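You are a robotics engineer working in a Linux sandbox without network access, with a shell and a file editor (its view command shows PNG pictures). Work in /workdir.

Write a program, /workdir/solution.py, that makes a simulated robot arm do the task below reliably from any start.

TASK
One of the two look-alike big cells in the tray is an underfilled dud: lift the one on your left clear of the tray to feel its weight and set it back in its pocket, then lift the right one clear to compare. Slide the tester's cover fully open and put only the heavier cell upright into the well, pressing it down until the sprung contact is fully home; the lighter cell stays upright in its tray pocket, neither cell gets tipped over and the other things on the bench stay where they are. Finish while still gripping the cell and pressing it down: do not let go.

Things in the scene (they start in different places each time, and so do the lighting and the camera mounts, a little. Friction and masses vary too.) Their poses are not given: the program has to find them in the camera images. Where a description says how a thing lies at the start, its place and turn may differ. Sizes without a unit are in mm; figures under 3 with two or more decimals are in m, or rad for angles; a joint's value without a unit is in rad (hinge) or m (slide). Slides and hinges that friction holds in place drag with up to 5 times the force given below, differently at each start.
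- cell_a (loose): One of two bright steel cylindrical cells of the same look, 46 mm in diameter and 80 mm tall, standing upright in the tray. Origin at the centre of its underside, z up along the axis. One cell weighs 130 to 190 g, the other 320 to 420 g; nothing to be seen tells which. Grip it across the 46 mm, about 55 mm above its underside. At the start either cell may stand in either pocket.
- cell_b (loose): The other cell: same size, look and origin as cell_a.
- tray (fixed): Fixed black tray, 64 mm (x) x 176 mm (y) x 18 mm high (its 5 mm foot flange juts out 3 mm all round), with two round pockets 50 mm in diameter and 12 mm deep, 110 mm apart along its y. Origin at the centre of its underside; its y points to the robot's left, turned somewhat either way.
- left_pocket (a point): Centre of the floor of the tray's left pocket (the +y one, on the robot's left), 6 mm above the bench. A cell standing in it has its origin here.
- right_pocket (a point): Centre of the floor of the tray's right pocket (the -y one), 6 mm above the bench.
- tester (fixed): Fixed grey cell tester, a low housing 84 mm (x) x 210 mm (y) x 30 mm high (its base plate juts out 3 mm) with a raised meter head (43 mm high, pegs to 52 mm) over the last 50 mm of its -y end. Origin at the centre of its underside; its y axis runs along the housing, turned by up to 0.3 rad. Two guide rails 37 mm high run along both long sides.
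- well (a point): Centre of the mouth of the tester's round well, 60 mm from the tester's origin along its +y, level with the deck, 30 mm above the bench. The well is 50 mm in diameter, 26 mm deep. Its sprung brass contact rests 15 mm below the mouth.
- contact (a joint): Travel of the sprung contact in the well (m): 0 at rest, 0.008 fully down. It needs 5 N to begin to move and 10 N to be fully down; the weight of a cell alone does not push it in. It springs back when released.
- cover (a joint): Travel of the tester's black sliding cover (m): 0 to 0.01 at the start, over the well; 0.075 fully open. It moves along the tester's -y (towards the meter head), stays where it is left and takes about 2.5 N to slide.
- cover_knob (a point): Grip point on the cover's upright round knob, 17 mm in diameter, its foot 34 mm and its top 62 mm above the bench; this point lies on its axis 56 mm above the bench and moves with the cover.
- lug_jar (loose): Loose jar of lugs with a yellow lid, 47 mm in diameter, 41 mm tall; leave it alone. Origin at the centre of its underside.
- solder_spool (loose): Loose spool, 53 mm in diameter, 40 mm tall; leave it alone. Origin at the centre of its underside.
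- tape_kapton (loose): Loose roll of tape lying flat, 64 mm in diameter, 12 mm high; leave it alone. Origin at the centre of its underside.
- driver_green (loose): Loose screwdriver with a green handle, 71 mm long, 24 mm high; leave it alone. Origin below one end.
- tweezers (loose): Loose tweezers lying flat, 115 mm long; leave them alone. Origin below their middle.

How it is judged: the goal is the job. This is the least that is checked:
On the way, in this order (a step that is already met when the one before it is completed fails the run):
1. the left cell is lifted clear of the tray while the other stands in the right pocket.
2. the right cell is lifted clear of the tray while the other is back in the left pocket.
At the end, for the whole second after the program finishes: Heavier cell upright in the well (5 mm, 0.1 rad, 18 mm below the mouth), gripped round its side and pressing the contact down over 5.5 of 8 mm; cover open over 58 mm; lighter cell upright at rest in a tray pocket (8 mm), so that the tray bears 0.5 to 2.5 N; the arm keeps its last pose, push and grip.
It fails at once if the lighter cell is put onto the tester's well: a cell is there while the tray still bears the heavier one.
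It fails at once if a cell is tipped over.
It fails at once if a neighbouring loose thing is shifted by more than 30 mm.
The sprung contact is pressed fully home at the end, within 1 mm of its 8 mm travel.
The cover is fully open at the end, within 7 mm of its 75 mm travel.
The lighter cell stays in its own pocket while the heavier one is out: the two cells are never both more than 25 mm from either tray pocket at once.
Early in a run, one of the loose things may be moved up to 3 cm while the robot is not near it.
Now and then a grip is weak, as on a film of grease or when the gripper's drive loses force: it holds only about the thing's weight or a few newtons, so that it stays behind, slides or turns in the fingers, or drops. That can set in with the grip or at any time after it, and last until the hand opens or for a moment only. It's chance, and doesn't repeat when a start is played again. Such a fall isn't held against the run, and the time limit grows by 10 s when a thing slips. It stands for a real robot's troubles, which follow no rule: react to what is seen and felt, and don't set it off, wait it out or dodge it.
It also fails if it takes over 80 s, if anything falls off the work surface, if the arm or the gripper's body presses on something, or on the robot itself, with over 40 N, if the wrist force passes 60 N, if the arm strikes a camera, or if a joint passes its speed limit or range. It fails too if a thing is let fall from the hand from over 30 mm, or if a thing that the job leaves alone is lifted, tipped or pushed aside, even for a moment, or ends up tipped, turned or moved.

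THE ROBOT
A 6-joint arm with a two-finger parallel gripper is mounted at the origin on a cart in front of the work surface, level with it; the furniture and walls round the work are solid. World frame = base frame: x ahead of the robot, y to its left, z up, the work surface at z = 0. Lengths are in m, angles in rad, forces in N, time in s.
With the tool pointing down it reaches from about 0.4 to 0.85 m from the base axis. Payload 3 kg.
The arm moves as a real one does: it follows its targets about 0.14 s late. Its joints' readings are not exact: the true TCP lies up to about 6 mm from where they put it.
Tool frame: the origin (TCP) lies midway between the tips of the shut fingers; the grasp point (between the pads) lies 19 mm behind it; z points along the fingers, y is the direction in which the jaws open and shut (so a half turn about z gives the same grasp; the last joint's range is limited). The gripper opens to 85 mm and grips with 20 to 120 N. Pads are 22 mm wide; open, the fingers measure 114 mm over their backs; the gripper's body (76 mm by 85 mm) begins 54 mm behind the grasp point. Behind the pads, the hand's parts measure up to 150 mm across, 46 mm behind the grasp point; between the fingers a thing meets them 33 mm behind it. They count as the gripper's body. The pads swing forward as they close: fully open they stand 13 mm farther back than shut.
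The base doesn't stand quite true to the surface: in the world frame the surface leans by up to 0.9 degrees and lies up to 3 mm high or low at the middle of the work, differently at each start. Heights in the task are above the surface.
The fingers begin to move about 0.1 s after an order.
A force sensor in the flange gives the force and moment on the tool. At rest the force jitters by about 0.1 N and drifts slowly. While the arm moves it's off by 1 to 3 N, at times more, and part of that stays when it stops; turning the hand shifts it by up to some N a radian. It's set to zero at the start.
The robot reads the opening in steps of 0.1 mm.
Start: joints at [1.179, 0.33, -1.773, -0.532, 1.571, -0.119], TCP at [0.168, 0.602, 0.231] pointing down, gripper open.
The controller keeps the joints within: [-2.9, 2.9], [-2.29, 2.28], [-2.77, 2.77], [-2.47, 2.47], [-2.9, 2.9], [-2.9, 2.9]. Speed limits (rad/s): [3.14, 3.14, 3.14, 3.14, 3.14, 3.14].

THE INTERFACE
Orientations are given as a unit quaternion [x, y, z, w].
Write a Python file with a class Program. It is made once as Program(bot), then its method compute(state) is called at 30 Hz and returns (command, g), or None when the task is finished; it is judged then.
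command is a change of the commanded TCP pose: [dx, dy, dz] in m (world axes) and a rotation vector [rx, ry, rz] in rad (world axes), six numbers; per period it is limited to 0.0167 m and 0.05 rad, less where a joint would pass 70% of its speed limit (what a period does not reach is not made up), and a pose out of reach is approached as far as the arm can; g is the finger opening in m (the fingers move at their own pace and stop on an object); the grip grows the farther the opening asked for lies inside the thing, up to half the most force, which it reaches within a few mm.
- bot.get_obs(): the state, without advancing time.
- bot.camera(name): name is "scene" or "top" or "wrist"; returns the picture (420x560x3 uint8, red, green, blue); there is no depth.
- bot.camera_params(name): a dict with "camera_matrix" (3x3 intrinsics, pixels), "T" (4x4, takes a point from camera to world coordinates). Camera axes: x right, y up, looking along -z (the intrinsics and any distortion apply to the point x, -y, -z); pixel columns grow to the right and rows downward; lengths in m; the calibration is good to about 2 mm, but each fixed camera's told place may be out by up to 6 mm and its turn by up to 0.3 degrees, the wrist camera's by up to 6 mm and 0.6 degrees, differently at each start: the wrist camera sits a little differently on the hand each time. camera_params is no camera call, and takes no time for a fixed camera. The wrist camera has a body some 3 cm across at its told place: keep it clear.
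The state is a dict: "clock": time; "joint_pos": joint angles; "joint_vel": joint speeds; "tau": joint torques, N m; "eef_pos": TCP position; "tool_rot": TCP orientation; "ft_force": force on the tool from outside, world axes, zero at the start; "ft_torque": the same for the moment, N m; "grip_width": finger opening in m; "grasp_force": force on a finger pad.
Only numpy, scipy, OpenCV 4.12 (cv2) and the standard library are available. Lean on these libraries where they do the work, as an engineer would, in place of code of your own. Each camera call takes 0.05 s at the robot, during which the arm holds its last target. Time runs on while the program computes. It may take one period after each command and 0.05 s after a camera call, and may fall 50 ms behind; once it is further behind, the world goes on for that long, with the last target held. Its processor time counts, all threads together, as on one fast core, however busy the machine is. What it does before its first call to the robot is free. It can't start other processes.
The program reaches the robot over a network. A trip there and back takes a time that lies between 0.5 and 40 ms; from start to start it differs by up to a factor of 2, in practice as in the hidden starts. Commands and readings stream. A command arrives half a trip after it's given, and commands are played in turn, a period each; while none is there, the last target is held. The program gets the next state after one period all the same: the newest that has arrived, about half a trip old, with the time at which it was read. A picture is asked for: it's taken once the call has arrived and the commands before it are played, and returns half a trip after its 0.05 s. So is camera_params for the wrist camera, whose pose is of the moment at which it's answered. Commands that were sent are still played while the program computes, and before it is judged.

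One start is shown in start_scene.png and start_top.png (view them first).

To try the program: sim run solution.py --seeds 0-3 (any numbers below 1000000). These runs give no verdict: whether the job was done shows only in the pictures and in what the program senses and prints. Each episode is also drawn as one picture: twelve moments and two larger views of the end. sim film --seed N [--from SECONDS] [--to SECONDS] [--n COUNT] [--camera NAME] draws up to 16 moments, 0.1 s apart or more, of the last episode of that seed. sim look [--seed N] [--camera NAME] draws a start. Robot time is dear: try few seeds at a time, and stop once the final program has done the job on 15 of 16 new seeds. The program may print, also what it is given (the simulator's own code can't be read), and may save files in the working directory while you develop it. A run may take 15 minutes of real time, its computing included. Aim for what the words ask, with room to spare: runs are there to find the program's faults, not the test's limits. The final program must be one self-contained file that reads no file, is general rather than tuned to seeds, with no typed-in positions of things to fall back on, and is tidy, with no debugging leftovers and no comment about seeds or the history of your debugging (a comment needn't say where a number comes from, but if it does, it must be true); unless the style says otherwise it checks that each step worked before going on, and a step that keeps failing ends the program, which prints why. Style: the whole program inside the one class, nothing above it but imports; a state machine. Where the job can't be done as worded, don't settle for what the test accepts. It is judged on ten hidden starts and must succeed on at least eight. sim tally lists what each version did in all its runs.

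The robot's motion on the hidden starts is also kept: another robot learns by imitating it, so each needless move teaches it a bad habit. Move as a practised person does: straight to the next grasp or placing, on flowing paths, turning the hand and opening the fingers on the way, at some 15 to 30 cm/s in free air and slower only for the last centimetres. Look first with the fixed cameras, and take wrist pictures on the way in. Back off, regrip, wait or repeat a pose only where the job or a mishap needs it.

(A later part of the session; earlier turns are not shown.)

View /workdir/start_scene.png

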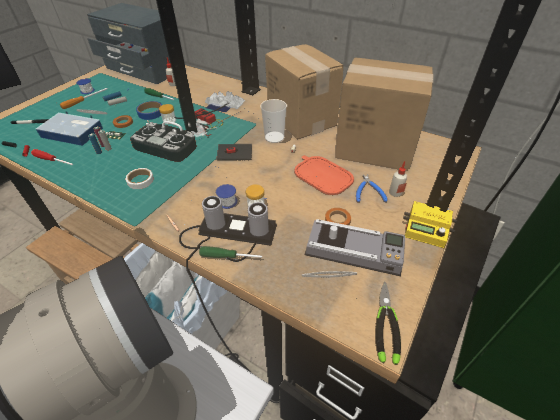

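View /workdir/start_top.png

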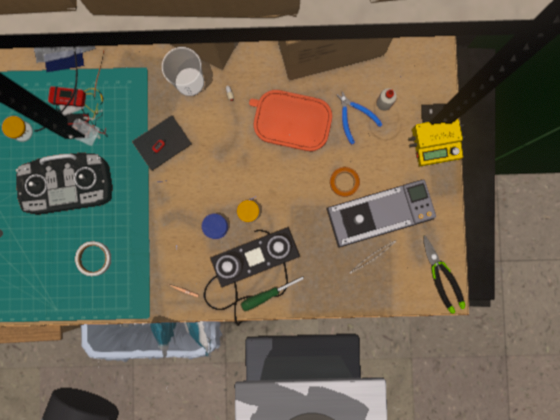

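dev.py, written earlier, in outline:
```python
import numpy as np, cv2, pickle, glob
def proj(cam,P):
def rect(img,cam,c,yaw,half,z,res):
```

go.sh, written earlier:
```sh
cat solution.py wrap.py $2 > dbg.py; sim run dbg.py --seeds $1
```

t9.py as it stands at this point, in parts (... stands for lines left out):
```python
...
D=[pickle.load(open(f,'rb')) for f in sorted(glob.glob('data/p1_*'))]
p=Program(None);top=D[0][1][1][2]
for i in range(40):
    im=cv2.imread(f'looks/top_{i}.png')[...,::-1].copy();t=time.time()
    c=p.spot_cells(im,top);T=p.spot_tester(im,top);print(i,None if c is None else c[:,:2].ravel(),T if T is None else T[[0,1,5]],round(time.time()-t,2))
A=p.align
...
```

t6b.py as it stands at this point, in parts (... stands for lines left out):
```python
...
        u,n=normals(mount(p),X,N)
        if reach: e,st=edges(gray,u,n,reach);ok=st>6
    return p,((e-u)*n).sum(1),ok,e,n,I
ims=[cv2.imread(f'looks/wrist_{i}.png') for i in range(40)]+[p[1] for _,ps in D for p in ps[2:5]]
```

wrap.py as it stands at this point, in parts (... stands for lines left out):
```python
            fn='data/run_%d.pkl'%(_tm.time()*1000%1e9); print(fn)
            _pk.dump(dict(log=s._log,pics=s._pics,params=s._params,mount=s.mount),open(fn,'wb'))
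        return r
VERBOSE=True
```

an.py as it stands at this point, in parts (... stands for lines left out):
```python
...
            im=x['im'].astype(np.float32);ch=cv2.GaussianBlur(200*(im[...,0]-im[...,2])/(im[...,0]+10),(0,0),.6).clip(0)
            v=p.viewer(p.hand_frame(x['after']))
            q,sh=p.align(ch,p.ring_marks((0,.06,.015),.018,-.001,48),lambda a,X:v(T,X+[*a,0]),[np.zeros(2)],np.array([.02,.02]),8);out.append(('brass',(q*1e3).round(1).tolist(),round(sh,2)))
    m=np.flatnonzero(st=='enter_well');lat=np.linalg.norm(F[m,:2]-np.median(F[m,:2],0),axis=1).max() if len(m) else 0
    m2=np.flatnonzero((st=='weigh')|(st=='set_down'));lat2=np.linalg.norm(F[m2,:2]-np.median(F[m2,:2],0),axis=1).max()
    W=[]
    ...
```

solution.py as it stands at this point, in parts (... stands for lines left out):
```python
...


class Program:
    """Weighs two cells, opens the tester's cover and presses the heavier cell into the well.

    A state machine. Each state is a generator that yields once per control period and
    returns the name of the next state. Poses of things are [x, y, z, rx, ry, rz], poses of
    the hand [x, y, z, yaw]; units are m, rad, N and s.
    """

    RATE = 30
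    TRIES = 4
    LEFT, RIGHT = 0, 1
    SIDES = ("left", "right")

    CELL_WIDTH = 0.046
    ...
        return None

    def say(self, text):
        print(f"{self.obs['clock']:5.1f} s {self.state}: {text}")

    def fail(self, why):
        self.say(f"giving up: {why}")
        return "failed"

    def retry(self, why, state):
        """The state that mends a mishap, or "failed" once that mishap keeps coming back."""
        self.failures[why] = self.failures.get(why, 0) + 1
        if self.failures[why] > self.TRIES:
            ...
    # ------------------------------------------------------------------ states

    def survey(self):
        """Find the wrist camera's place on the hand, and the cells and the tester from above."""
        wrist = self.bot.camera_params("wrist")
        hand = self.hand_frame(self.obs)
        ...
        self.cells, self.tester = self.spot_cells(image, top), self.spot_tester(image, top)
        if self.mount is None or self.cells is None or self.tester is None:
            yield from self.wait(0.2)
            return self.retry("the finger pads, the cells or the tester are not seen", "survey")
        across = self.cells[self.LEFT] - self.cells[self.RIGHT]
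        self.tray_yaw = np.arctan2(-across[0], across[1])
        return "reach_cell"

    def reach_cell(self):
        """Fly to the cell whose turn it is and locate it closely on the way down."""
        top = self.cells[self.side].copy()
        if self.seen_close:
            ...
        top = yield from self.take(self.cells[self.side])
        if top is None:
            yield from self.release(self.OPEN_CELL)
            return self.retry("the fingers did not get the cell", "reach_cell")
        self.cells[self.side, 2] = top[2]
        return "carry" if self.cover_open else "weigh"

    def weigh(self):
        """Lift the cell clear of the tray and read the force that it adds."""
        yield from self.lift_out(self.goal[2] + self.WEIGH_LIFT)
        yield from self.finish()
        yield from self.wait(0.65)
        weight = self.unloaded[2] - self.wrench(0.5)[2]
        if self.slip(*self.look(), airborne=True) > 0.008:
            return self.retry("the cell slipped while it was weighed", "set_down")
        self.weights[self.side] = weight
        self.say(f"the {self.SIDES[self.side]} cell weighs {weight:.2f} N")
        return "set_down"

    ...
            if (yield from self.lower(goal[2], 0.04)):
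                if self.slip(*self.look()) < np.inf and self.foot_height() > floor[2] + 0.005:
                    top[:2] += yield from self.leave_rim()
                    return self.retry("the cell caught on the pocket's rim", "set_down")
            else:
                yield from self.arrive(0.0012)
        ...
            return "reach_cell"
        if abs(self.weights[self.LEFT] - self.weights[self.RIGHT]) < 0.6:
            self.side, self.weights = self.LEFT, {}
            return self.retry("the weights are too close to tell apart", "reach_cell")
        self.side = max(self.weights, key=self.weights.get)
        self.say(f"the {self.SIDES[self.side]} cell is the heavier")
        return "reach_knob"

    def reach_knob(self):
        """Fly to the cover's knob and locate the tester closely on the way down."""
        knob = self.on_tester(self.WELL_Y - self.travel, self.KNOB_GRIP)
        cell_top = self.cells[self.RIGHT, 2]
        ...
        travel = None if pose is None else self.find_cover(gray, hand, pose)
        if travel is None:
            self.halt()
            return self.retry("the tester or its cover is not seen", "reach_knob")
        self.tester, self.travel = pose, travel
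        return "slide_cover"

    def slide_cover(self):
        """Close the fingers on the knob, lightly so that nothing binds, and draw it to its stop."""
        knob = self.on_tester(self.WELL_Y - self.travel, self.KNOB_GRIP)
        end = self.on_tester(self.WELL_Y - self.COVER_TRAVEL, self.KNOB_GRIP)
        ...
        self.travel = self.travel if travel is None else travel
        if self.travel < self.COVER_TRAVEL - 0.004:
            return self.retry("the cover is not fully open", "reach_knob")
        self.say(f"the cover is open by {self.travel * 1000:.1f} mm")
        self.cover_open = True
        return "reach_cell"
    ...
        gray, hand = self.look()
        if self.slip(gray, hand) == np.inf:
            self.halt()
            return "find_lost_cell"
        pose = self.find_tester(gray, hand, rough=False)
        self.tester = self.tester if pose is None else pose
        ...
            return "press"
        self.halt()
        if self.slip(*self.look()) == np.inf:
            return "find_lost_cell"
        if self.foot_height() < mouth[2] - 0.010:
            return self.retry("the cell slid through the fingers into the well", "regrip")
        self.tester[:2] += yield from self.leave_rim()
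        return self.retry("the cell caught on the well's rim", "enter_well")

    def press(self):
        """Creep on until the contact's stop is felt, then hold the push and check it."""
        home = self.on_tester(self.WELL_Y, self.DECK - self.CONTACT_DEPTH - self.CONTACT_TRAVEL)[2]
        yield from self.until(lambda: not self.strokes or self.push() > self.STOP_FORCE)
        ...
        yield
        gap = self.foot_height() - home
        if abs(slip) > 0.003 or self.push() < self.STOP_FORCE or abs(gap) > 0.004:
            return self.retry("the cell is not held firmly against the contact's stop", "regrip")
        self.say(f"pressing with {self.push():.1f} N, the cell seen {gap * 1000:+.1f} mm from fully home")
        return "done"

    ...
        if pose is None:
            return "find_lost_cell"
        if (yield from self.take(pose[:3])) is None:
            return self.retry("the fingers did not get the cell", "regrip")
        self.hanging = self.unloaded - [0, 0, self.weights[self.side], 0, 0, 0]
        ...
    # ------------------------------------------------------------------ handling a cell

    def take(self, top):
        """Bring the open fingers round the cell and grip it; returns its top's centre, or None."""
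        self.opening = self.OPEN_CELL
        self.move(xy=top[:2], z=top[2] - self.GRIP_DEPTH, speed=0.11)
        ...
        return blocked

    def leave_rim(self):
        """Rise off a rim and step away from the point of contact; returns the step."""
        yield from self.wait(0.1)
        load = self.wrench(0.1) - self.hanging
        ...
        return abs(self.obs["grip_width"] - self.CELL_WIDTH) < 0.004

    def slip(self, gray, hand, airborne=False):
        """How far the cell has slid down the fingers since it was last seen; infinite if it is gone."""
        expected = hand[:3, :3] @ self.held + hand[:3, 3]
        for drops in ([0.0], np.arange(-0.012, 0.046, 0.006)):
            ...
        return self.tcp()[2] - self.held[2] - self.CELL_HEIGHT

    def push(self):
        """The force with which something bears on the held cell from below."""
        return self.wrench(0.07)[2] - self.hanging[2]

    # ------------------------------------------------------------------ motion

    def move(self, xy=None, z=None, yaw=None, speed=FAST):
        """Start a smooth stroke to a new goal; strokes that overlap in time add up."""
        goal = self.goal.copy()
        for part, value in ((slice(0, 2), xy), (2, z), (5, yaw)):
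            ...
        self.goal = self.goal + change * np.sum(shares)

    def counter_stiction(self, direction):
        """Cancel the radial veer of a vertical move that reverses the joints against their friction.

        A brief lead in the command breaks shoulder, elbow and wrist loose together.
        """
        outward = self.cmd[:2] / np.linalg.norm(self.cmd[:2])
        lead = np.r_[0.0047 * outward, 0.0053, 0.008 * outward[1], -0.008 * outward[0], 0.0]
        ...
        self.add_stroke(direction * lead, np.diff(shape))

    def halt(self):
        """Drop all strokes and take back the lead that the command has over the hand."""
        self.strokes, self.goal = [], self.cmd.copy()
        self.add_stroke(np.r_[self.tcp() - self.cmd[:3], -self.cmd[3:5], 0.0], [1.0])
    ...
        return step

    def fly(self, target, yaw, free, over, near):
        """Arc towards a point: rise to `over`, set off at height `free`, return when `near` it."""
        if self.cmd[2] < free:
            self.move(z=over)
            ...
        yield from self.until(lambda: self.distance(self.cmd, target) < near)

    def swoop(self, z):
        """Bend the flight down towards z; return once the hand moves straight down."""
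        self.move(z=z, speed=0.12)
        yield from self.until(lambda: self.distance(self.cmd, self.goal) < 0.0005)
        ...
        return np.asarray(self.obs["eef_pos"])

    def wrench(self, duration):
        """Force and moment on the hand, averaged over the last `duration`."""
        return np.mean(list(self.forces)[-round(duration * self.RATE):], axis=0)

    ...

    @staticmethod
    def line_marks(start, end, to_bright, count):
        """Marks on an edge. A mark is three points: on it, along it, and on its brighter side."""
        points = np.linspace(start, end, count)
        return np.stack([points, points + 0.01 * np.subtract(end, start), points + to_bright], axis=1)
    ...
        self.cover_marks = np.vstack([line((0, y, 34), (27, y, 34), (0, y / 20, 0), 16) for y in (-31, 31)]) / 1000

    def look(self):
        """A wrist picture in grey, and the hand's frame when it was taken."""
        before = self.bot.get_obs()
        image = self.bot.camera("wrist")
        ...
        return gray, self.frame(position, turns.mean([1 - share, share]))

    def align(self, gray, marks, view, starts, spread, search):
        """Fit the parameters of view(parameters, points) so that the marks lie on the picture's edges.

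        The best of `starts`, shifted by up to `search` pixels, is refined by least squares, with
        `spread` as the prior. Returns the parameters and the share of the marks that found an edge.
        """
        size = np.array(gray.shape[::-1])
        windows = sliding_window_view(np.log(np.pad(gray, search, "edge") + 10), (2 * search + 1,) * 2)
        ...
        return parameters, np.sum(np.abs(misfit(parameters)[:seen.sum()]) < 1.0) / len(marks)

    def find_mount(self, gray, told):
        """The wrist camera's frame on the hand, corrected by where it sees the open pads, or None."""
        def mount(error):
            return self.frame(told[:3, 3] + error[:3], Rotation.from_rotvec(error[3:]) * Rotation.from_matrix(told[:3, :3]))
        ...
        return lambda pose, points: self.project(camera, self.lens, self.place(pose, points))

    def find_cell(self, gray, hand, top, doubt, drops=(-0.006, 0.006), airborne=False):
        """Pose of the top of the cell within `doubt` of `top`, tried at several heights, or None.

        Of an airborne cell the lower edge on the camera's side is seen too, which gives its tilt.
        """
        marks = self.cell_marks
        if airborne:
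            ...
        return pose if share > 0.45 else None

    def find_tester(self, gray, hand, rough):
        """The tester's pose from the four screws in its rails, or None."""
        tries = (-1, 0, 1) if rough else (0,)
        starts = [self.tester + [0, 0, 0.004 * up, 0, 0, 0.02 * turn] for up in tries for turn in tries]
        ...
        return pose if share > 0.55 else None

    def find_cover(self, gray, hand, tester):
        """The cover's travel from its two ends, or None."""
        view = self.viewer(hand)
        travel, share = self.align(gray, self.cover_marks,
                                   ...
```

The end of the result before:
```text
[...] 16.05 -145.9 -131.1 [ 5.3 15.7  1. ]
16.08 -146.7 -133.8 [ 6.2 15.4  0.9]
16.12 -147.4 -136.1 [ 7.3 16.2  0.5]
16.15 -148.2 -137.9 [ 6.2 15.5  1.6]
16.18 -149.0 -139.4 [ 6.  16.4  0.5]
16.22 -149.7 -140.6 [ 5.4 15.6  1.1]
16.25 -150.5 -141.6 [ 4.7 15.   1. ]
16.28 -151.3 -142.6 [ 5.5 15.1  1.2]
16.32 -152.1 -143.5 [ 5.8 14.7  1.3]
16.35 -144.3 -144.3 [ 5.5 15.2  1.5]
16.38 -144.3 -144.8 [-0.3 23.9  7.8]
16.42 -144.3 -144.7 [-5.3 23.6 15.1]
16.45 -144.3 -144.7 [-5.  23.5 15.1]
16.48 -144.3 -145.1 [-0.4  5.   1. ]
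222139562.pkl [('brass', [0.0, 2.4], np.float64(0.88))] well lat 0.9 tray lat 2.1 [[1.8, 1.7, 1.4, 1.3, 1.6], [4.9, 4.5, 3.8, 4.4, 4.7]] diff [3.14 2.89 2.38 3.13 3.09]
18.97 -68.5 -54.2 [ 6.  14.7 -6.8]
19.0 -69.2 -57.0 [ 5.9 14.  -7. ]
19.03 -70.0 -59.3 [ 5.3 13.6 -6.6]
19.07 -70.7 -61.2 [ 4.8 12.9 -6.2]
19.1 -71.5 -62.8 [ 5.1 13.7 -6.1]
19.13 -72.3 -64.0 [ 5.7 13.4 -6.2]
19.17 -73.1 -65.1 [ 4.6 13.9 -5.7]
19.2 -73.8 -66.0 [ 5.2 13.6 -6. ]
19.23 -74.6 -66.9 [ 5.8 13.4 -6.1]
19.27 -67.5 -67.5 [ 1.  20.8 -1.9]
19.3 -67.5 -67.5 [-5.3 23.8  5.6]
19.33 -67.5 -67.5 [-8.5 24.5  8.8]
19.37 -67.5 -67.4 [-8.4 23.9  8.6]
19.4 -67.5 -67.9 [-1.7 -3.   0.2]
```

```bash
cd /workdir; cat > solution.py <<'E'
from collections import deque

import cv2
import numpy as np
from numpy.lib.stride_tricks import sliding_window_view
from scipy.optimize import least_squares
from scipy.spatial.transform import Rotation


class Program:
    """Weighs two cells, opens the tester's cover and presses the heavier cell into the well.

    A state machine: each state is a generator that yields once per control period and returns
    the name of the next state. Without mishaps the states run

        survey, twice (reach_cell, grip_cell, weigh, set_down), reach_knob, slide_cover,
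        reach_cell, grip_cell, lift, carry, aim, insert, press, done

    and regrip and find_lost_cell mend slips. Poses are [x, y, z, rx, ry, rz]; the hand's rz is
    its yaw and its rx, ry its lean from pointing straight down. Units are m, rad, N and s.
    """

    RATE = 30
    TRIES = 4
    LEFT, RIGHT = 0, 1
    SIDES = ("left", "right")

    CELL_WIDTH = 0.046
    CELL_HEIGHT = 0.080
    CELL_TOP = 0.086            # above the bench, standing in a pocket
    CELL_SPACING = 0.110
    GRIP_DEPTH = 0.044          # TCP below the top of a gripped cell
    WEIGH_LIFT = 0.040

    DECK = 0.030
    WELL_Y = 0.060
    CONTACT_DEPTH = 0.015
    CONTACT_TRAVEL = 0.008
    COVER_TRAVEL = 0.075
    KNOB_GRIP = 0.041           # TCP above the bench

    OPEN_CELL, SHUT_CELL = 0.068, 0.036
    OPEN_KNOB, SHUT_KNOB = 0.040, 0.017

    FAST, APPROACH, GENTLE, SLOW, CREEP = 0.28, 0.12, 0.04, 0.025, 0.006
    TURN_SPEED = 1.0

    TOUCH_FORCE = 6.5
    BUMP_FORCE = 12.0
    STOP_FORCE = 14.0           # well over the 10 N of the contact's spring
    FIRM_GRIP = 35.0
    SENSOR_HEIGHT = 0.19        # force sensor above the TCP
    SHUTTER_AGE = 0.05          # how much older a picture is than the reading that follows it

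    def __init__(self, bot):
        cv2.setNumThreads(1)
        self.bot = bot
        self.make_marks()
        self.obs = None
        self.forces = deque(maxlen=self.RATE)
        self.unloaded = self.hanging = None     # wrench without a cell, and with one hanging freely

        self.cmd = self.goal = None             # hand pose commanded so far, and when all strokes end
        self.strokes = []
        self.opening = 0.085

        self.lens = self.mount = None           # wrist camera: intrinsics, and frame on the hand
        self.cells = None                       # centres of the standing cells' tops
        self.tray_yaw = None
        self.tester = None
        self.travel = 0.005                     # the cover's; mid-range until it has been seen
        self.held = self.held_axis = None       # top and downward axis of the gripped cell, tool frame

        self.side = self.LEFT
        self.weights = {}
        self.seen_close = False
        self.cover_open = False
        self.mishaps = {}
        self.state = "survey"
        self.steps = self.survey()

    def compute(self, state):
        self.obs = state
        self.forces.append(np.r_[state["ft_force"], state["ft_torque"]])
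        while self.state not in ("done", "failed"):
            try:
                next(self.steps)
                return self.next_command(), self.opening
            except StopIteration as end:
                self.state = end.value
                if self.state not in ("done", "failed"):
                    self.steps = getattr(self, self.state)()
        return None

    def say(self, text):
        print(f"{self.obs['clock']:5.1f} s {self.state}: {text}")

    def fail(self, why):
        self.say(f"giving up: {why}")
        return "failed"

    def retry(self, why, state):
        """The state that mends a mishap, or "failed" once that mishap keeps coming back."""
        self.mishaps[why] = self.mishaps.get(why, 0) + 1
        if self.mishaps[why] > self.TRIES:
            return self.fail(why)
        self.say(why)
        return state

    # ------------------------------------------------------------------ states

    def survey(self):
        """Find the wrist camera's place on the hand, and the cells and the tester from above."""
        wrist, top = self.bot.camera_params("wrist"), self.bot.camera_params("top")
        hand = self.hand_frame(self.obs)
        self.cmd = np.r_[hand[:3, 3], 0.0, 0.0, np.arctan2(hand[1, 0], hand[0, 0])]
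        self.goal = self.cmd.copy()
        self.lens = np.array(wrist["camera_matrix"])
        self.mount = self.find_mount(self.look()[0], np.linalg.inv(hand) @ wrist["T"])
        view = self.bot.camera("top")[..., 2], np.array(top["T"]), np.array(top["camera_matrix"])
        self.cells, self.tester = self.spot_cells(view), self.spot_tester(view)
        if self.mount is None or self.cells is None or self.tester is None:
            yield from self.wait(0.2)
            return self.retry("the finger pads, the cells or the tester are not seen", "survey")
        across = self.cells[self.LEFT] - self.cells[self.RIGHT]
        self.tray_yaw = np.arctan2(-across[0], across[1])
        return "reach_cell"

    def reach_cell(self):
        """Fly to the cell whose turn it is and locate it closely on the way down."""
        top = self.cells[self.side].copy()
        over, near = 0.075, 0.07
        if self.seen_close:
            over, near = 0.035, 0.03
            self.opening = self.OPEN_CELL
        yield from self.fly(top, self.tray_yaw, top[2] + 0.006, top[2] + over, near)
        yield from self.swoop(top[2] - self.GRIP_DEPTH)
        pose = self.find_cell(*self.look(), top, 0.025)
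        if pose is None:
            self.halt()
            return self.retry("the cell is not seen where it should stand", "reach_cell")
        if not self.seen_close:
            # The top camera's error is much the same for everything on the bench.
            self.cells += pose[:3] - top
            self.tester[:3] += pose[:3] - top
            self.seen_close = True
        self.cells[self.side] = pose[:3]
        return "grip_cell"

    def grip_cell(self):
        top = yield from self.take(self.cells[self.side])
        if top is None:
            yield from self.release(self.OPEN_CELL)
            return self.retry("the fingers did not get the cell", "reach_cell")
        self.cells[self.side] = top
        return "lift" if self.cover_open else "weigh"

    def weigh(self):
        """Lift the cell clear of the tray and read the force that it adds."""
        yield from self.lift_out(self.goal[2] + self.WEIGH_LIFT, 0.09)
        yield from self.finish()
        yield from self.wait(0.65)
        weight = self.unloaded[2] - self.wrench(0.5)[2]
        if self.slip(*self.look()) > 0.008:
            return self.retry("the cell slipped while it was weighed", "set_down")
        self.weights[self.side] = weight
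        self.say(f"the {self.SIDES[self.side]} cell weighs {weight:.2f} N")
        return "set_down"

    def set_down(self):
        """Stand the cell back where it was taken from, let go, and decide what comes next."""
        top = self.cells[self.side]
        floor = top[2] - self.CELL_HEIGHT
        if self.holding() and self.foot_height() > floor + 0.002:
            goal = top - self.from_tcp(self.held)
            self.hanging = self.wrench(0.2)
            self.counter_stiction(-1)
            self.move(xy=goal[:2], z=goal[2], speed=self.GENTLE)
            if (yield from self.guarded(self.arrive(0.001), lambda: self.push() > self.TOUCH_FORCE)):
                if np.isfinite(self.slip(*self.look())) and self.foot_height() > floor + 0.005:
                    top[:2] += yield from self.leave_rim()
                    return self.retry("the cell caught on the pocket's rim", "set_down")
        yield from self.release(self.OPEN_CELL)
        top = yield from self.find_standing(top)
        if top is None:
            return self.fail("the cell does not stand where it was set down")
        self.cells[self.side] = top
        return self.after_setting_down()

    def after_setting_down(self):
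        if self.cover_open or self.side not in self.weights:
            return "grip_cell"
        if self.side == self.LEFT:
            self.side = self.RIGHT
            return "reach_cell"
        if abs(self.weights[self.LEFT] - self.weights[self.RIGHT]) < 0.7:
            self.side, self.weights = self.LEFT, {}
            return self.retry("the weights are too close to tell apart", "reach_cell")
        self.side = max(self.weights, key=self.weights.get)
        self.say(f"the {self.SIDES[self.side]} cell is the heavier")
        return "reach_knob"

    def reach_knob(self):
        """Fly to the cover's knob and locate the tester closely on the way down."""
        knob = self.on_tester(self.WELL_Y - self.travel, self.KNOB_GRIP)
        cell_top = self.cells[self.RIGHT, 2]
        yield from self.fly(knob, self.tester[5], cell_top + 0.006, cell_top + 0.05, 0.025)
        self.opening = self.OPEN_KNOB
        yield from self.swoop(knob[2])
        gray, hand = self.look()
        pose = self.find_tester(gray, hand, rough=True)
        travel = None if pose is None else self.find_cover(gray, hand, pose)
        if travel is None:
            self.halt()
            return self.retry("the tester or its cover is not seen", "reach_knob")
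        self.tester, self.travel = pose, travel
        return "slide_cover"

    def slide_cover(self):
        """Close the fingers on the knob, lightly so that nothing binds, and draw it to its stop."""
        knob = self.on_tester(self.WELL_Y - self.travel, self.KNOB_GRIP)
        end = self.on_tester(self.WELL_Y - self.COVER_TRAVEL, self.KNOB_GRIP)
        along = self.on_tester(0.0, 0.0) - self.on_tester(1.0, 0.0)
        self.move(xy=knob[:2], z=knob[2], yaw=self.tester[5], speed=self.APPROACH)
        if (yield from self.guarded(self.arrive(0.006), self.bump_detector())):
            return self.retry("the fingers bumped into something by the knob", "reach_knob")
        self.opening = self.SHUT_KNOB
        free = self.wrench(0.3)[:3]
        yield from self.until(lambda: self.obs["grip_width"] < self.SHUT_KNOB + 0.003, 0.6)

        self.move(xy=end[:2], z=end[2], speed=self.APPROACH)
        yield from self.until(lambda: self.distance(self.cmd, end) < 0.004)
        # The arm gives under the cover's drag, so the command has to go on past the stop.
        self.move(xy=(end + 0.012 * along)[:2], speed=self.SLOW)
        yield from self.until(lambda: (self.tcp() - end) @ along > -0.001 or not self.strokes
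                              or (free - self.wrench(0.07)[:3]) @ along > 22.0)
        self.halt()
        yield from self.release(self.OPEN_KNOB)

        travel = self.find_cover(*self.look(), self.tester)
        self.travel = self.travel if travel is None else travel
        if self.travel < self.COVER_TRAVEL - 0.004:
            return self.retry("the cover is not seen fully open", "reach_knob")
        self.say(f"the cover is open by {self.travel * 1000:.1f} mm")
        self.cover_open = True
        return "reach_cell"

    def lift(self):
        """Start to lift the heavier cell, and see that it comes along before flying off with it."""
        start = self.goal[2]
        yield from self.lift_out(max(self.carry_height(), start + 0.04), 0.2)
        yield from self.until(lambda: self.cmd[2] > start + 0.036)
        if self.slip(*self.look(), with_foot=True) > 0.004 or self.obs["grasp_force"] < self.FIRM_GRIP:
            self.halt()
            yield from self.wait(0.4)
            self.slip(*self.look())
            return self.retry("the grip gave as the cell was lifted", "set_down")
        return "carry"

    def carry(self):
        """Fly the cell to the well and bend the path down over it."""
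        mouth = self.on_tester(self.WELL_Y, self.DECK)
        goal = mouth - self.from_tcp(self.foot(), self.tester[5])
        over = self.carry_height()

        def flight():
            yield from self.fly(goal, self.tester[5], over - 0.025, over, 0.03)
            yield from self.swoop(goal[2] + 0.022)

        bumped = self.bump_detector()
        if (yield from self.guarded(flight(), lambda: bumped() or not self.holding())):
            yield from self.wait(0.3)
            if not self.holding():
                return self.retry("the cell fell from the fingers", "find_lost_cell")
            self.slip(*self.look())
            return self.retry("the carried cell bumped into something", "carry")
        return "aim"

    def aim(self):
        """Line the cell up with the well by a picture that shows them both."""
        gray, hand = self.look()
        self.slip(gray, hand)
        pose = self.find_tester(gray, hand, rough=False)
        self.tester = self.tester if pose is None else pose
        goal = self.on_tester(self.WELL_Y, self.DECK) - self.from_tcp(self.foot())
        self.move(xy=goal[:2], z=min(goal[2] + 0.012, self.tcp()[2]), speed=0.06)
        self.hanging = self.wrench(0.5)
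        yield from self.until(lambda: self.cmd[2] < self.goal[2] + 0.004)
        return "insert"

    def insert(self):
        """Lower the cell into the well, feeling for the rim."""
        inside = self.on_tester(self.WELL_Y, self.DECK - 0.010)[2]
        self.move(z=self.tcp_at_contact(self.CONTACT_TRAVEL - 0.002), speed=self.SLOW)
        entering = self.until(lambda: self.foot_height() < inside or not self.strokes)
        if (yield from self.guarded(entering, lambda: self.push() > self.TOUCH_FORCE or not self.holding())):
            self.slip(*self.look())
            if not self.holding():
                return self.retry("the cell fell from the fingers", "find_lost_cell")
            if self.foot_height() > inside:
                self.tester[:2] += yield from self.leave_rim()
                return self.retry("the cell caught on the well's rim", "insert")
        if abs(self.held[2] + self.GRIP_DEPTH) > 0.008:
            return self.retry("the cell has slid in the fingers", "regrip")
        return "press"

    def press(self):
        """Creep on until the contact's stop is felt, then hold the push and check it."""
        self.move(z=self.tcp_at_contact(self.CONTACT_TRAVEL - 0.002), speed=self.SLOW)
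        yield from self.until(lambda: not self.strokes or self.push() > self.STOP_FORCE)
        self.drop_strokes()
        while self.push() < self.STOP_FORCE and self.cmd[2] > self.tcp_at_contact(self.CONTACT_TRAVEL + 0.005):
            self.add_stroke(np.array([0, 0, -self.CREEP / self.RATE, 0, 0, 0]), [1.0])
            yield
        yield from self.wait(0.2)
        slip = self.slip(*self.look())
        yield
        gap = self.tcp()[2] - self.tcp_at_contact(self.CONTACT_TRAVEL)
        firm = abs(slip) < 0.003 and self.obs["grasp_force"] > self.FIRM_GRIP
        if not firm or self.push() < self.STOP_FORCE or abs(gap) > 0.004:
            return self.retry("the cell is not held firmly against the contact's stop", "regrip")
        self.say(f"pressing with {self.push():.1f} N, the cell seen {gap * 1000:+.1f} mm from fully home")
        return "done"

    def regrip(self):
        """Let the cell stand on the sprung contact and take a fresh grip."""
        self.halt()
        if self.holding():
            self.move(z=self.tcp_at_contact(0.0), speed=self.SLOW)
            yield from self.arrive(0.0015)
        yield from self.release(self.OPEN_CELL)
        top = yield from self.find_standing(
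            self.on_tester(self.WELL_Y, self.DECK - self.CONTACT_DEPTH + self.CELL_HEIGHT))
        if top is None:
            return self.retry("the cell is not seen in the well", "find_lost_cell")
        if (yield from self.take(top)) is None:
            return self.retry("the fingers did not get the cell in the well", "regrip")
        self.hanging = self.unloaded - [0, 0, self.weights[self.side], 0, 0, 0]
        return "press"

    def find_lost_cell(self):
        """Rise, look for the fallen cell, and go for it again if it stands."""
        other = self.cells[1 - self.side]
        yield from self.release(self.OPEN_CELL)
        self.move(z=other[2] + 0.10)
        yield from self.arrive(0.002)
        gray, hand = self.look()
        for _, guess in self.spot_tops((gray, hand @ self.mount, self.lens), other[2] + 0.008)[:4]:
            pose = self.find_cell(gray, hand, guess, 0.02, np.arange(-0.024, 0.02, 0.008))
            if pose is None or self.distance(pose, other) < 0.03:
                continue
            if self.distance(pose, self.on_tester(self.WELL_Y, self.DECK)) < 0.006:
                return "regrip"
            self.cells[self.side] = pose[:3]
            return "reach_cell"
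        return self.fail("the fallen cell is not seen standing anywhere")

    # ------------------------------------------------------------------ handling a cell

    def take(self, top):
        """Bring the open fingers round the cell and grip it; returns its top's centre, or None."""
        self.opening = self.OPEN_CELL
        self.move(xy=top[:2], z=top[2] - self.GRIP_DEPTH, speed=self.APPROACH)
        if (yield from self.guarded(self.arrive(0.003), self.bump_detector())):
            return None
        self.opening = self.SHUT_CELL
        yield from self.wait(0.2)
        self.unloaded = self.wrench(0.8)
        yield from self.until(lambda: self.obs["grasp_force"] > 3.0, 0.4)
        yield from self.wait(0.07)
        gray, hand = self.look()
        pose = self.find_cell(gray, hand, top, 0.008)
        if pose is None or not self.holding():
            return None
        self.held = hand[:3, :3].T @ (pose[:3] - hand[:3, 3])
        self.held_axis = np.array([0.0, 0.0, 1.0])
        return pose[:3]

    def release(self, opening):
        """Open the fingers until they are free; forces felt before that no longer count."""
        free = min(self.obs["grip_width"] + 0.003, opening - 0.002)
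        self.opening = opening
        yield from self.until(lambda: self.obs["grip_width"] > free, 0.6)
        self.forces = deque([self.forces[-1]], maxlen=self.RATE)

    def find_standing(self, top):
        """Centre of the top of the cell that should stand at `top`, given time to settle, or None."""
        for _ in range(self.TRIES):
            pose = self.find_cell(*self.look(), top, 0.01)
            if pose is not None and abs(pose[2] - top[2]) < 0.006:
                return pose[:3]
            yield from self.wait(0.3)
        return None

    def lift_out(self, z, speed):
        """Start rising to z, gently while the cell is still in its pocket."""
        self.counter_stiction(+1)
        self.move(z=self.goal[2] + 0.014, speed=self.GENTLE)
        yield from self.wait(0.3)
        self.move(z=z, speed=speed)

    def carry_height(self):
        """TCP height at which the held cell clears the tester, and the other cell if that is in the way."""
        other = self.cells[1 - self.side]
        mouth = self.on_tester(self.WELL_Y, self.DECK)
        in_the_way = min(self.distance(point, other) for point in np.linspace(self.tcp(), mouth, 30)) < 0.062
        foot = other[2] + 0.025 if in_the_way else mouth[2] + 0.042
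        return foot + self.foot()[2]

    def leave_rim(self):
        """Rise off a rim and step away from the point of contact; returns the step."""
        yield from self.wait(0.1)
        load = self.wrench(0.1) - self.hanging
        moment = load[3:] - np.cross(self.from_tcp(self.foot()) - [0, 0, self.SENSOR_HEIGHT], load[:3])
        away = np.array([moment[1], -moment[0]])
        step = 0.002 * away / max(np.linalg.norm(away), 1e-6)
        self.move(z=self.goal[2] + 0.010, speed=self.GENTLE)
        yield from self.wait(0.3)
        self.move(xy=self.goal[:2] + step, speed=self.GENTLE)
        yield from self.arrive(0.001)
        return step

    def holding(self):
        return abs(self.obs["grip_width"] - self.CELL_WIDTH) < 0.004

    def slip(self, gray, hand, with_foot=False):
        """How far the cell has slid down the fingers since it was last seen; infinite if it is gone."""
        turn, tcp = hand[:3, :3], hand[:3, 3]
        for drops in ([0.0], np.arange(-0.012, 0.046, 0.006)):
            pose = self.find_cell(gray, hand, tcp + turn @ self.held, 0.005, drops, with_foot)
            if pose is not None and self.holding():
                before, self.held = self.held, turn.T @ (pose[:3] - tcp)
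                if with_foot:
                    self.held_axis = turn.T @ Rotation.from_rotvec(pose[3:]).apply([0.0, 0.0, -1.0])
                return self.held[2] - before[2]
        return np.inf

    def foot(self):
        """Centre of the held cell's underside in the tool frame."""
        return self.held + self.CELL_HEIGHT * self.held_axis

    def foot_height(self):
        return self.tcp()[2] - self.foot()[2]

    def tcp_at_contact(self, travel):
        """TCP height at which the held cell has pushed the sprung contact down by `travel`."""
        return self.on_tester(self.WELL_Y, self.DECK - self.CONTACT_DEPTH - travel)[2] + self.foot()[2]

    def push(self):
        """The force with which something bears on the held cell from below."""
        return self.wrench(0.07)[2] - self.hanging[2]

    # ------------------------------------------------------------------ motion

    def move(self, xy=None, z=None, yaw=None, speed=FAST):
        """Start a smooth stroke to a new goal; strokes that overlap in time add up."""
        goal = self.goal.copy()
        for part, value in ((slice(0, 2), xy), (2, z), (5, yaw)):
            if value is not None:
                goal[part] = value
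        change = goal - self.goal
        if np.abs(change).max() < 1e-5:
            return
        ramp = min(0.4, 0.15 + 1.5 * speed)
        duration = ramp + max(np.linalg.norm(change[:3]) / speed, abs(change[5]) / self.TURN_SPEED)
        t = (np.arange(round(duration * self.RATE)) + 0.5) / self.RATE
        pace = np.sin(np.pi / 2 * np.clip(np.minimum(t, t[::-1]) / min(ramp, duration / 2), 0, 1)) ** 2
        self.add_stroke(change, pace / pace.sum())

    def add_stroke(self, change, shares):
        self.strokes.append(deque(np.outer(shares, change)))
        self.goal = self.goal + change * np.sum(shares)

    def drop_strokes(self):
        self.strokes, self.goal = [], self.cmd.copy()

    def halt(self):
        """Drop all strokes and take back the lead that the command has over the hand."""
        self.drop_strokes()
        self.add_stroke(np.r_[self.tcp() - self.cmd[:3], -self.cmd[3:5], 0.0], [1.0])

    def counter_stiction(self, direction):
        """Cancel the radial veer of a vertical move that reverses the joints against their friction.

        A brief lead in the command breaks shoulder, elbow and wrist loose together.
        """
        outward = self.cmd[:2] / np.linalg.norm(self.cmd[:2])
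        lead = np.r_[0.0047 * outward, 0.0053, 0.008 * outward[1], -0.008 * outward[0], 0.0]
        fading = 1.05 * np.exp(-np.arange(20) / (0.22 * self.RATE)) - 0.05
        self.add_stroke(direction * lead, np.diff(np.r_[0.0, 0.5, fading, 0.0]))

    def next_command(self):
        """This period's share of all strokes; what exceeds the robot's limits is left for the next."""
        step = sum((stroke.popleft() for stroke in self.strokes), np.zeros(6))
        self.strokes = [stroke for stroke in self.strokes if stroke]
        excess = max(np.linalg.norm(step[:3]) / 0.016, np.linalg.norm(step[3:]) / 0.048)
        if excess > 1:
            self.strokes.append(deque([step - step / excess]))
            step = step / excess
        self.cmd = self.cmd + step
        return step

    def fly(self, target, yaw, free, over, near):
        """Arc towards a point: rise to `over`, set off at height `free`, return when `near` it."""
        if self.cmd[2] < free:
            self.move(z=over)
            yield from self.until(lambda: self.cmd[2] >= free)
        self.move(xy=target[:2], z=over, yaw=yaw)
        yield from self.until(lambda: self.distance(self.cmd, target) < near)

    def swoop(self, z):
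        """Bend the flight down towards z; return once the hand moves straight down."""
        self.move(z=z, speed=self.APPROACH)
        yield from self.until(lambda: self.distance(self.cmd, self.goal) < 0.0005)
        yield from self.wait(0.17)

    def guarded(self, action, alarm):
        """Run an action; halt and return True as soon as the alarm holds."""
        for _ in action:
            if alarm():
                self.halt()
                return True
            yield
        return False

    def bump_detector(self):
        free = self.wrench(0.3)[:3]
        return lambda: np.linalg.norm(self.wrench(0.07)[:3] - free) > self.BUMP_FORCE

    def until(self, condition, timeout=6.0):
        for _ in range(round(timeout * self.RATE)):
            if condition():
                return
            yield

    def wait(self, duration):
        yield from self.until(lambda: False, duration)

    def finish(self):
        yield from self.until(lambda: not self.strokes)

    def arrive(self, tolerance):
        yield from self.finish()
        yield from self.until(lambda: np.linalg.norm(self.tcp() - self.goal[:3]) < tolerance, 0.4)

    # ------------------------------------------------------------------ readings and geometry

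    def tcp(self):
        return np.asarray(self.obs["eef_pos"])

    def wrench(self, duration):
        """Force and moment on the hand, averaged over the last `duration`."""
        return np.mean(list(self.forces)[-round(duration * self.RATE):], axis=0)

    def from_tcp(self, point, yaw=None):
        """A tool-frame point's offset in world axes, the hand pointing down at this or its goal's yaw."""
        return Rotation.from_euler("xz", [np.pi, self.goal[5] if yaw is None else yaw]).apply(point)

    def on_tester(self, y, z):
        return self.place(self.tester, np.array([0.0, y, z]))

    def hand_frame(self, obs):
        return self.frame(obs["eef_pos"], Rotation.from_quat(obs["tool_rot"]))

    @staticmethod
    def frame(position, rotation):
        matrix = np.eye(4)
        matrix[:3, :3], matrix[:3, 3] = rotation.as_matrix(), position
        return matrix

    @staticmethod
    def distance(a, b):
        return np.hypot(a[0] - b[0], a[1] - b[1])

    @staticmethod
    def place(pose, points):
        return points @ cv2.Rodrigues(pose[3:])[0].T + pose[:3]

    @staticmethod
    def project(camera, lens, points):
        rays = ((points - camera[:3, 3]) @ camera[:3, :3] * [1, -1, -1]) @ lens.T
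        return rays[..., :2] / rays[..., 2:]

    # ------------------------------------------------------------------ searching the whole bench

    def match_plan(self, view, height, templates):
        """Correlate templates (2 mm a pixel) with a view (picture, camera, lens) of a level plane.

        Yields each template's scores and the world point that belongs to each score.
        """
        picture, camera, lens = view
        x, y = np.meshgrid(np.arange(0.26, 0.78, 0.002), np.arange(-0.44, 0.44, 0.002), indexing="ij")
        points = np.dstack([x, y, np.full_like(x, height)])
        pixels = self.project(camera, lens, points).astype(np.float32)
        plan = cv2.remap(picture.astype(np.float32), pixels, None, cv2.INTER_LINEAR)
        for template in templates:
            rows, cols = np.array(template.shape) // 2
            template = cv2.GaussianBlur(template.astype(np.float32), (0, 0), 0.8)
            yield cv2.matchTemplate(plan, template, cv2.TM_CCOEFF_NORMED), points[rows:-rows, cols:-cols]

    def spot_tops(self, view, height):
        """(score, point) of whatever looks like the bull's-eye on a cell's top, best first."""
        radius = np.hypot(*np.mgrid[-24:25:2, -24:25:2])
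        template = np.select([radius < 10.3, radius < 18.5, radius < 22.5], [1.0, 0.1, 0.7], 0.15)
        scores, points = next(self.match_plan(view, height, [template]))
        peaks = (scores == cv2.dilate(scores, np.ones((9, 9)))) & (scores > 0.45)
        return sorted(zip(scores[peaks], points[peaks]), key=lambda top: -top[0])[:20]

    def spot_cells(self, view):
        """Top centres of the left and the right cell, a pocket spacing apart, or None."""
        tops = self.spot_tops(view, self.CELL_TOP)
        pairs = [(a + b, p, q) for a, p in tops for b, q in tops
                 if p[1] - q[1] > 0.06 and abs(self.distance(p, q) - self.CELL_SPACING) < 0.008]
        return np.array(max(pairs, key=lambda pair: pair[0])[1:]) if pairs else None

    def spot_tester(self, view):
        """The tester's pose from its bright rails and knob, black cover and grey deck, or None."""
        u, v = np.mgrid[-70:71:2, -116:117:2]
        yaws = np.arange(-0.36, 0.37, 0.03)

        def drawing(yaw):
            x, y = abs(u * np.cos(yaw) + v * np.sin(yaw)), v * np.cos(yaw) - u * np.sin(yaw)
            return np.select([np.hypot(x, y - 55) < 8.5, (abs(x - 36) < 5) & (abs(y - 26) < 74),
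                              (x < 31) & (abs(y - 55) < 31), (x < 42) & (abs(y) < 105)],
                             [1.0, 1.0, 0.15, 0.55], 0.35)

        matches = [(scores.max(), points[np.unravel_index(scores.argmax(), scores.shape)], yaw)
                   for (scores, points), yaw in zip(self.match_plan(view, 0.037, map(drawing, yaws)), yaws)]
        score, point, yaw = max(matches, key=lambda match: match[0])
        return np.r_[point[:2], 0.0, 0.0, 0.0, yaw] if score > 0.45 else None

    # ------------------------------------------------------------------ fitting edges in wrist pictures

    @staticmethod
    def line_marks(start, end, to_bright, count):
        """Marks on an edge. A mark is three points: on it, along it, and on its brighter side."""
        points = np.linspace(start, end, count)
        return np.stack([points, points + 0.01 * np.subtract(end, start), points + to_bright], axis=1)

    @staticmethod
    def ring_marks(centre, radius, to_bright, count, span=2 * np.pi):
        """Marks on a level circle, or on an arc of it about +x."""
        angles = ((np.arange(count) + 0.5) / count - 0.5) * span
        out, along = (np.c_[np.cos(a), np.sin(a), 0 * a] for a in (angles, angles + 0.01))
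        return np.stack([out * radius, along * radius, out * (radius + to_bright)], axis=1) + centre

    def make_marks(self):
        """The edges that the wrist camera looks for, each in its own thing's frame (written in mm)."""
        line, ring = self.line_marks, self.ring_marks
        pad = np.vstack([line((-7, 42.2, -13.3), (7, 42.2, -13.3), (0, -0.7, 0), 12),
                         line((10.8, 43.2, -13.3), (10.8, 45.7, -13.3), (0, 0, 1.5), 12),
                         line((-10.8, 43.1, -17), (-10.8, 43.1, -34), (0, -0.7, 0), 12),
                         line((10.8, 45.1, -16), (10.8, 45.1, -47), (0, 0.7, 0), 12),
                         line((10.8, 50.3, -29), (10.8, 50.3, -46), (0, -0.7, 0), 12)])
        self.pad_marks = np.vstack([pad, pad * [1, -1, 1]]) / 1000
        self.cell_marks = np.vstack([ring((0, 0, 0.5), 10.3, -1.8, 36), ring((0, 0, 0), 19.0, 1.6, 60)]) / 1000
        self.foot_marks = ring((0, 0, -80), 22.5, -1.5, 20, span=1.75) / 1000
        self.screw_marks = np.vstack([ring((x, y, 37), 2.2, 1.3, 12)
                                      for x in (-36.5, 36.5) for y in (-40.5, 91.5)]) / 1000
        self.cover_marks = np.vstack([line((0, y, 34), (27, y, 34), (0, y / 20, 0), 16) for y in (-31, 31)]) / 1000

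    def look(self):
        """A wrist picture in grey, and the hand's frame when it was taken."""
        before = self.bot.get_obs()
        image = self.bot.camera("wrist")
        after = self.bot.get_obs()
        share = np.clip(1 - self.SHUTTER_AGE / max(after["clock"] - before["clock"], 1e-3), 0, 1)
        position = np.average([before["eef_pos"], after["eef_pos"]], axis=0, weights=[1 - share, share])
        turn = Rotation.from_quat([before["tool_rot"], after["tool_rot"]]).mean([1 - share, share])
        gray = cv2.GaussianBlur(cv2.cvtColor(image, cv2.COLOR_RGB2GRAY).astype(np.float32), (0, 0), 0.6)
        return gray, self.frame(position, turn)

    def align(self, gray, marks, view, starts, spread, search):
        """Fit the parameters of view(parameters, points) so that the marks lie on the picture's edges.

        The best of `starts`, shifted by up to `search` pixels, is refined by least squares, with
        `spread` as the prior. Returns the parameters and the share of the marks that found an edge.
        """
        size = np.array(gray.shape[::-1])
        windows = sliding_window_view(np.log(np.pad(gray, search, "edge") + 10), (2 * search + 1,) * 2)

        def best_shift(start):
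            on, _, bright = view(start, marks).swapaxes(0, 1)
            high, low = (np.clip(np.rint(p), 0, size - 1).astype(int) for p in (bright, 2 * on - bright))
            contrast = windows[high[:, 1], high[:, 0]] - windows[low[:, 1], low[:, 0]]
            _, score, _, place = cv2.minMaxLoc(np.clip(contrast, -0.5, 0.5).mean(0))
            return score, start, np.array(place) - search

        def misfit(parameters):
            gaps = ((view(parameters, marks[seen, 0]) - edges[seen]) * normals[seen]).sum(1)
            return np.r_[gaps, (parameters - prior) / spread]

        _, prior, shift = max(map(best_shift, starts), key=lambda candidate: candidate[0])
        parameters = prior
        for reach in (4, 2):
            on, along, bright = view(parameters, marks).swapaxes(0, 1)
            normals = (along - on)[:, ::-1] * [1, -1]
            normals *= (np.sign(((bright - on) * normals).sum(1)) / np.linalg.norm(normals, axis=1))[:, None]
            offsets = np.arange(-reach - 1, reach + 1.1, 0.25)
            probes = (on + shift)[:, None] + offsets[:, None] * normals[:, None]
            profiles = cv2.remap(gray, probes.astype(np.float32), None, cv2.INTER_LINEAR,
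                                 borderMode=cv2.BORDER_REPLICATE)
            steps = profiles[:, 8:] - profiles[:, :-8]
            edges = probes[np.arange(len(marks)), steps.argmax(1) + 4]
            seen = (steps.max(1) > 6) & ((edges > 2) & (edges < size - 3)).all(1)
            parameters = least_squares(misfit, parameters, x_scale=spread, loss="soft_l1", f_scale=0.5,
                                       ftol=1e-3, max_nfev=12).x
            shift = 0
        return parameters, np.sum(np.abs(misfit(parameters)[:seen.sum()]) < 1.0) / len(marks)

    def viewer(self, hand):
        camera = hand @ self.mount
        return lambda pose, points: self.project(camera, self.lens, self.place(pose, points))

    def find_mount(self, gray, told):
        """The wrist camera's frame on the hand, corrected by where it sees the open pads, or None."""
        told_turn = Rotation.from_matrix(told[:3, :3])

        def mount(error):
            return self.frame(told[:3, 3] + error[:3], Rotation.from_rotvec(error[3:]) * told_turn)

        error, share = self.align(gray, self.pad_marks, lambda e, points: self.project(mount(e), self.lens, points),
                                  [np.zeros(6)], np.repeat([0.005, 0.0025], 3), 40)
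        return mount(error) if share > 0.55 else None

    def find_cell(self, gray, hand, top, doubt, drops=(-0.006, 0.006), with_foot=False):
        """Pose of the top of the cell within `doubt` of `top`, tried at several heights, or None.

        Of a lifted cell the lower edge on the camera's side can be fitted too, which gives its tilt.
        """
        marks = self.cell_marks
        if with_foot:
            marks = np.vstack([marks, self.place(np.r_[np.zeros(5), self.cmd[5]], self.foot_marks)])
        search = round(doubt * self.lens[0, 0] / np.linalg.norm((hand @ self.mount)[:3, 3] - top))
        starts = [np.r_[top - [0, 0, drop], 0, 0, 0] for drop in drops]
        pose, share = self.align(gray, marks, self.viewer(hand), starts,
                                 np.array([0.05, 0.05, 0.05, 0.002, 0.002, 1e-4]), min(search, 50))
        return pose if share > 0.45 else None

    def find_tester(self, gray, hand, rough):
        """The tester's pose from the four screws in its rails, or None."""
        tries = (-1, 0, 1) if rough else (0,)
        starts = [self.tester + [0, 0, 0.004 * up, 0, 0, 0.02 * turn] for up in tries for turn in tries]
        pose, share = self.align(gray, self.screw_marks, self.viewer(hand), starts,
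                                 np.array([0.05, 0.05, 0.02, 0.004, 0.004, 0.05]), 25 if rough else 8)
        return pose if share > 0.6 else None

    def find_cover(self, gray, hand, tester):
        """The cover's travel from its two ends, or None."""
        view = self.viewer(hand)
        travel, share = self.align(gray, self.cover_marks,
                                   lambda t, points: view(tester, points + [0, self.WELL_Y - t[0], 0]),
                                   np.arange(-0.002, 0.079, 0.001)[:, None], np.array([0.01]), 0)
        return travel[0] if share > 0.35 else None
E
python3 - <<'E'
import sys;sys.path.insert(0,'/workdir')
from dev import *
from solution import Program
D=pickle.load(open(sorted(glob.glob('data/p1_*'))[0],'rb'));p=Program(None);top=D[1][1][2]
import t6b
p.lens=t6b.K
for i in range(40):
    v=(cv2.imread(f'looks/top_{i}.png')[...,0],top['T'],top['camera_matrix'])
    g=cv2.GaussianBlur(cv2.imread(f'looks/wrist_{i}.png',0).astype(np.float32),(0,0),.6)
    print(i,[round(float(s),2) for s,_ in p.spot_tops(v,.086)[:4]],p.spot_cells(v) is not None,p.spot_tester(v) is not None,p.find_mount(g,t6b.T0) is not None,end=' | ' if i%2==0 else '\n')
E
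sed -i 's/VERBOSE=True/VERBOSE=False/; s/if VERBOSE:/if VERBOSE or share<0.6:/; s/s._hold=45/s._hold=0/' wrap.py; sed -i "s/st=='enter_well'/st=='insert'/" an.py
bash go.sh 5-10
```

```text
0 [0.93, 0.91, 0.74, 0.6] True True True | 1 [0.95, 0.93, 0.79, 0.59] True True True
2 [0.92, 0.92, 0.7, 0.61] True True True | 3 [0.91, 0.91, 0.75, 0.59] True True True
4 [0.93, 0.93, 0.7, 0.61] True True True | 5 [0.9, 0.87, 0.76, 0.59] True True True
6 [0.89, 0.86, 0.66, 0.61] True True False | 7 [0.95, 0.93, 0.72, 0.6] True True True
8 [0.91, 0.9, 0.77, 0.59] True True True | 9 [0.94, 0.93, 0.73, 0.62] True True True
10 [0.95, 0.92, 0.73, 0.57] True True True | 11 [0.94, 0.91, 0.8, 0.65] True True True
12 [0.9, 0.88, 0.77, 0.58] True True True | 13 [0.96, 0.94, 0.75, 0.62] True True True
14 [0.93, 0.93, 0.76, 0.61] True True True | 15 [0.91, 0.91, 0.74, 0.61] True True True
16 [0.92, 0.91, 0.76, 0.6] True True True | 17 [0.95, 0.95, 0.78, 0.62] True True True
18 [0.93, 0.91, 0.77, 0.58] True True True | 19 [0.92, 0.91, 0.78, 0.58] True True True
20 [0.89, 0.84, 0.76, 0.57] True True True | 21 [0.91, 0.91, 0.75, 0.57] True True True
22 [0.89, 0.85, 0.77, 0.59] True True True | 23 [0.94, 0.91, 0.8, 0.62] True True True
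24 [0.9, 0.87, 0.66, 0.64] True True True | 25 [0.94, 0.93, 0.78, 0.63] True True True
26 [0.91, 0.9, 0.77, 0.59] True True True | 27 [0.89, 0.89, 0.75, 0.57] True True True
28 [0.93, 0.9, 0.77, 0.64] True True True | 29 [0.92, 0.9, 0.75, 0.59] True True True
30 [0.91, 0.91, 0.77, 0.58] True True True | 31 [0.89, 0.88, 0.72, 0.6] True True True
32 [0.91, 0.9, 0.78, 0.59] True True True | 33 [0.93, 0.9, 0.77, 0.61] True True True
34 [0.96, 0.93, 0.74, 0.6] True True True | 35 [0.96, 0.96, 0.69, 0.59] True True True
36 [0.93, 0.92, 0.73, 0.61] True True True | 37 [0.94, 0.92, 0.77, 0.59] True True True
38 [0.94, 0.92, 0.78, 0.62] True True True | 39 [0.91, 0.89, 0.79, 0.6] True True True
seed 5: ran (32.6 s, 0.06 s of it while the program computed)
  peaks (forces smoothed over 0.04 s; joint_speed as a share of its limit): {'wrist_N': 27.32, 'joint_speed': 0.38}
  printed:
       fit 5.4 ['cell_marks'] [529.3, 259.6, 121.8, 0.0, 0.0, -0.0] 0.1 13ms
      5.4 s weigh: the cell slipped while it was weighed
       fit 8.4 ['cell_marks'] [528.7, 260.0, 120.0, -0.0, 0.0, -0.0] 0.15 10ms
      8.4 s weigh: the cell slipped while it was weighed
     11.5 s weigh: the left cell weighs 4.42 N
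     17.2 s weigh: the right cell weighs 1.78 N
     18.7 s set_down: the left cell is the heavier
     22.6 s slide_cover: the cover is open by 74.7 mm
     31.3 s press: pressing with 29.4 N, the cell seen -0.2 mm from fully home
    data/run_222453948.pkl
seed 6: ran (26.93 s, 0.06 s of it while the program computed)
  peaks (forces smoothed over 0.04 s; joint_speed as a share of its limit): {'wrist_N': 24.84, 'joint_speed': 0.3}
  printed:
      5.6 s weigh: the left cell weighs 4.72 N
     11.3 s weigh: the right cell weighs 2.12 N
     12.8 s set_down: the left cell is the heavier
     16.7 s slide_cover: the cover is open by 75.1 mm
     25.6 s press: pressing with 28.8 N, the cell seen -1.7 mm from fully home
    data/run_222411848.pkl
seed 7: ran (28.92 s, 0.06 s of it while the program computed)
  peaks (forces smoothed over 0.04 s; joint_speed as a share of its limit): {'wrist_N': 27.31, 'joint_speed': 0.39}
  printed:
      5.4 s weigh: the left cell weighs 1.29 N
       fit 11.0 ['cell_marks'] [503.2, 149.4, 121.8, -0.1, 0.1, 0.0] 0.11 14ms
     11.0 s weigh: the cell slipped while it was weighed
     14.2 s weigh: the right cell weighs 4.58 N
     15.7 s set_down: the right cell is the heavier
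     19.9 s slide_cover: the cover is open by 75.0 mm
     27.6 s press: pressing with 30.2 N, the cell seen -0.4 mm from fully home
    data/run_222432412.pkl
seed 8: ran (29.77 s, 0.06 s of it while the program computed)
  peaks (forces smoothed over 0.04 s; joint_speed as a share of its limit): {'wrist_N': 29.82, 'joint_speed': 0.35}
  printed:
       fit 5.5 ['cell_marks'] [423.9, 177.9, 115.3, -0.0, -0.0, -0.0] 0.11 11ms
      5.5 s weigh: the cell slipped while it was weighed
      8.6 s weigh: the left cell weighs 4.22 N
     14.5 s weigh: the right cell weighs 2.30 N
     16.0 s set_down: the left cell is the heavier
     19.9 s slide_cover: the cover is open by 74.5 mm
     28.5 s press: pressing with 32.2 N, the cell seen -1.3 mm from fully home
    data/run_222440069.pkl
seed 9: ran (26.89 s)
  peaks (forces smoothed over 0.04 s; joint_speed as a share of its limit): {'wrist_N': 25.0, 'joint_speed': 0.34}
  printed:
      5.5 s weigh: the left cell weighs 3.84 N
     11.2 s weigh: the right cell weighs 1.81 N
     13.0 s set_down: the left cell is the heavier
       fit 16.9 ['cover_marks'] [75.0] 0.5 11ms
     16.9 s slide_cover: the cover is open by 75.0 mm
     25.6 s press: pressing with 27.4 N, the cell seen -1.7 mm from fully home
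    data/run_222471215.pkl
seed 10: ran (25.25 s, 0.05 s of it while the program computed)
  peaks (forces smoothed over 0.04 s; joint_speed as a share of its limit): {'wrist_N': 27.77, 'joint_speed': 0.28}
  printed:
      5.6 s weigh: the left cell weighs 2.46 N
     11.2 s weigh: the right cell weighs 3.24 N
     12.7 s set_down: the right cell is the heavier
     16.4 s slide_cover: the cover is open by 74.9 mm
     23.9 s press: pressing with 30.4 N, the cell seen -0.8 mm from fully home
    data/run_222476541.pkl
seed 5 drawn, picture: /workdir/pics/film_16_5.png
seed 6 drawn, picture: /workdir/pics/film_16_6.png
seed 7 drawn, picture: /workdir/pics/film_16_7.png
seed 8 drawn, picture: /workdir/pics/film_16_8.png
seed 9 drawn, picture: /workdir/pics/film_16_9.png
seed 10 drawn, picture: /workdir/pics/film_16_10.png
6 run
```

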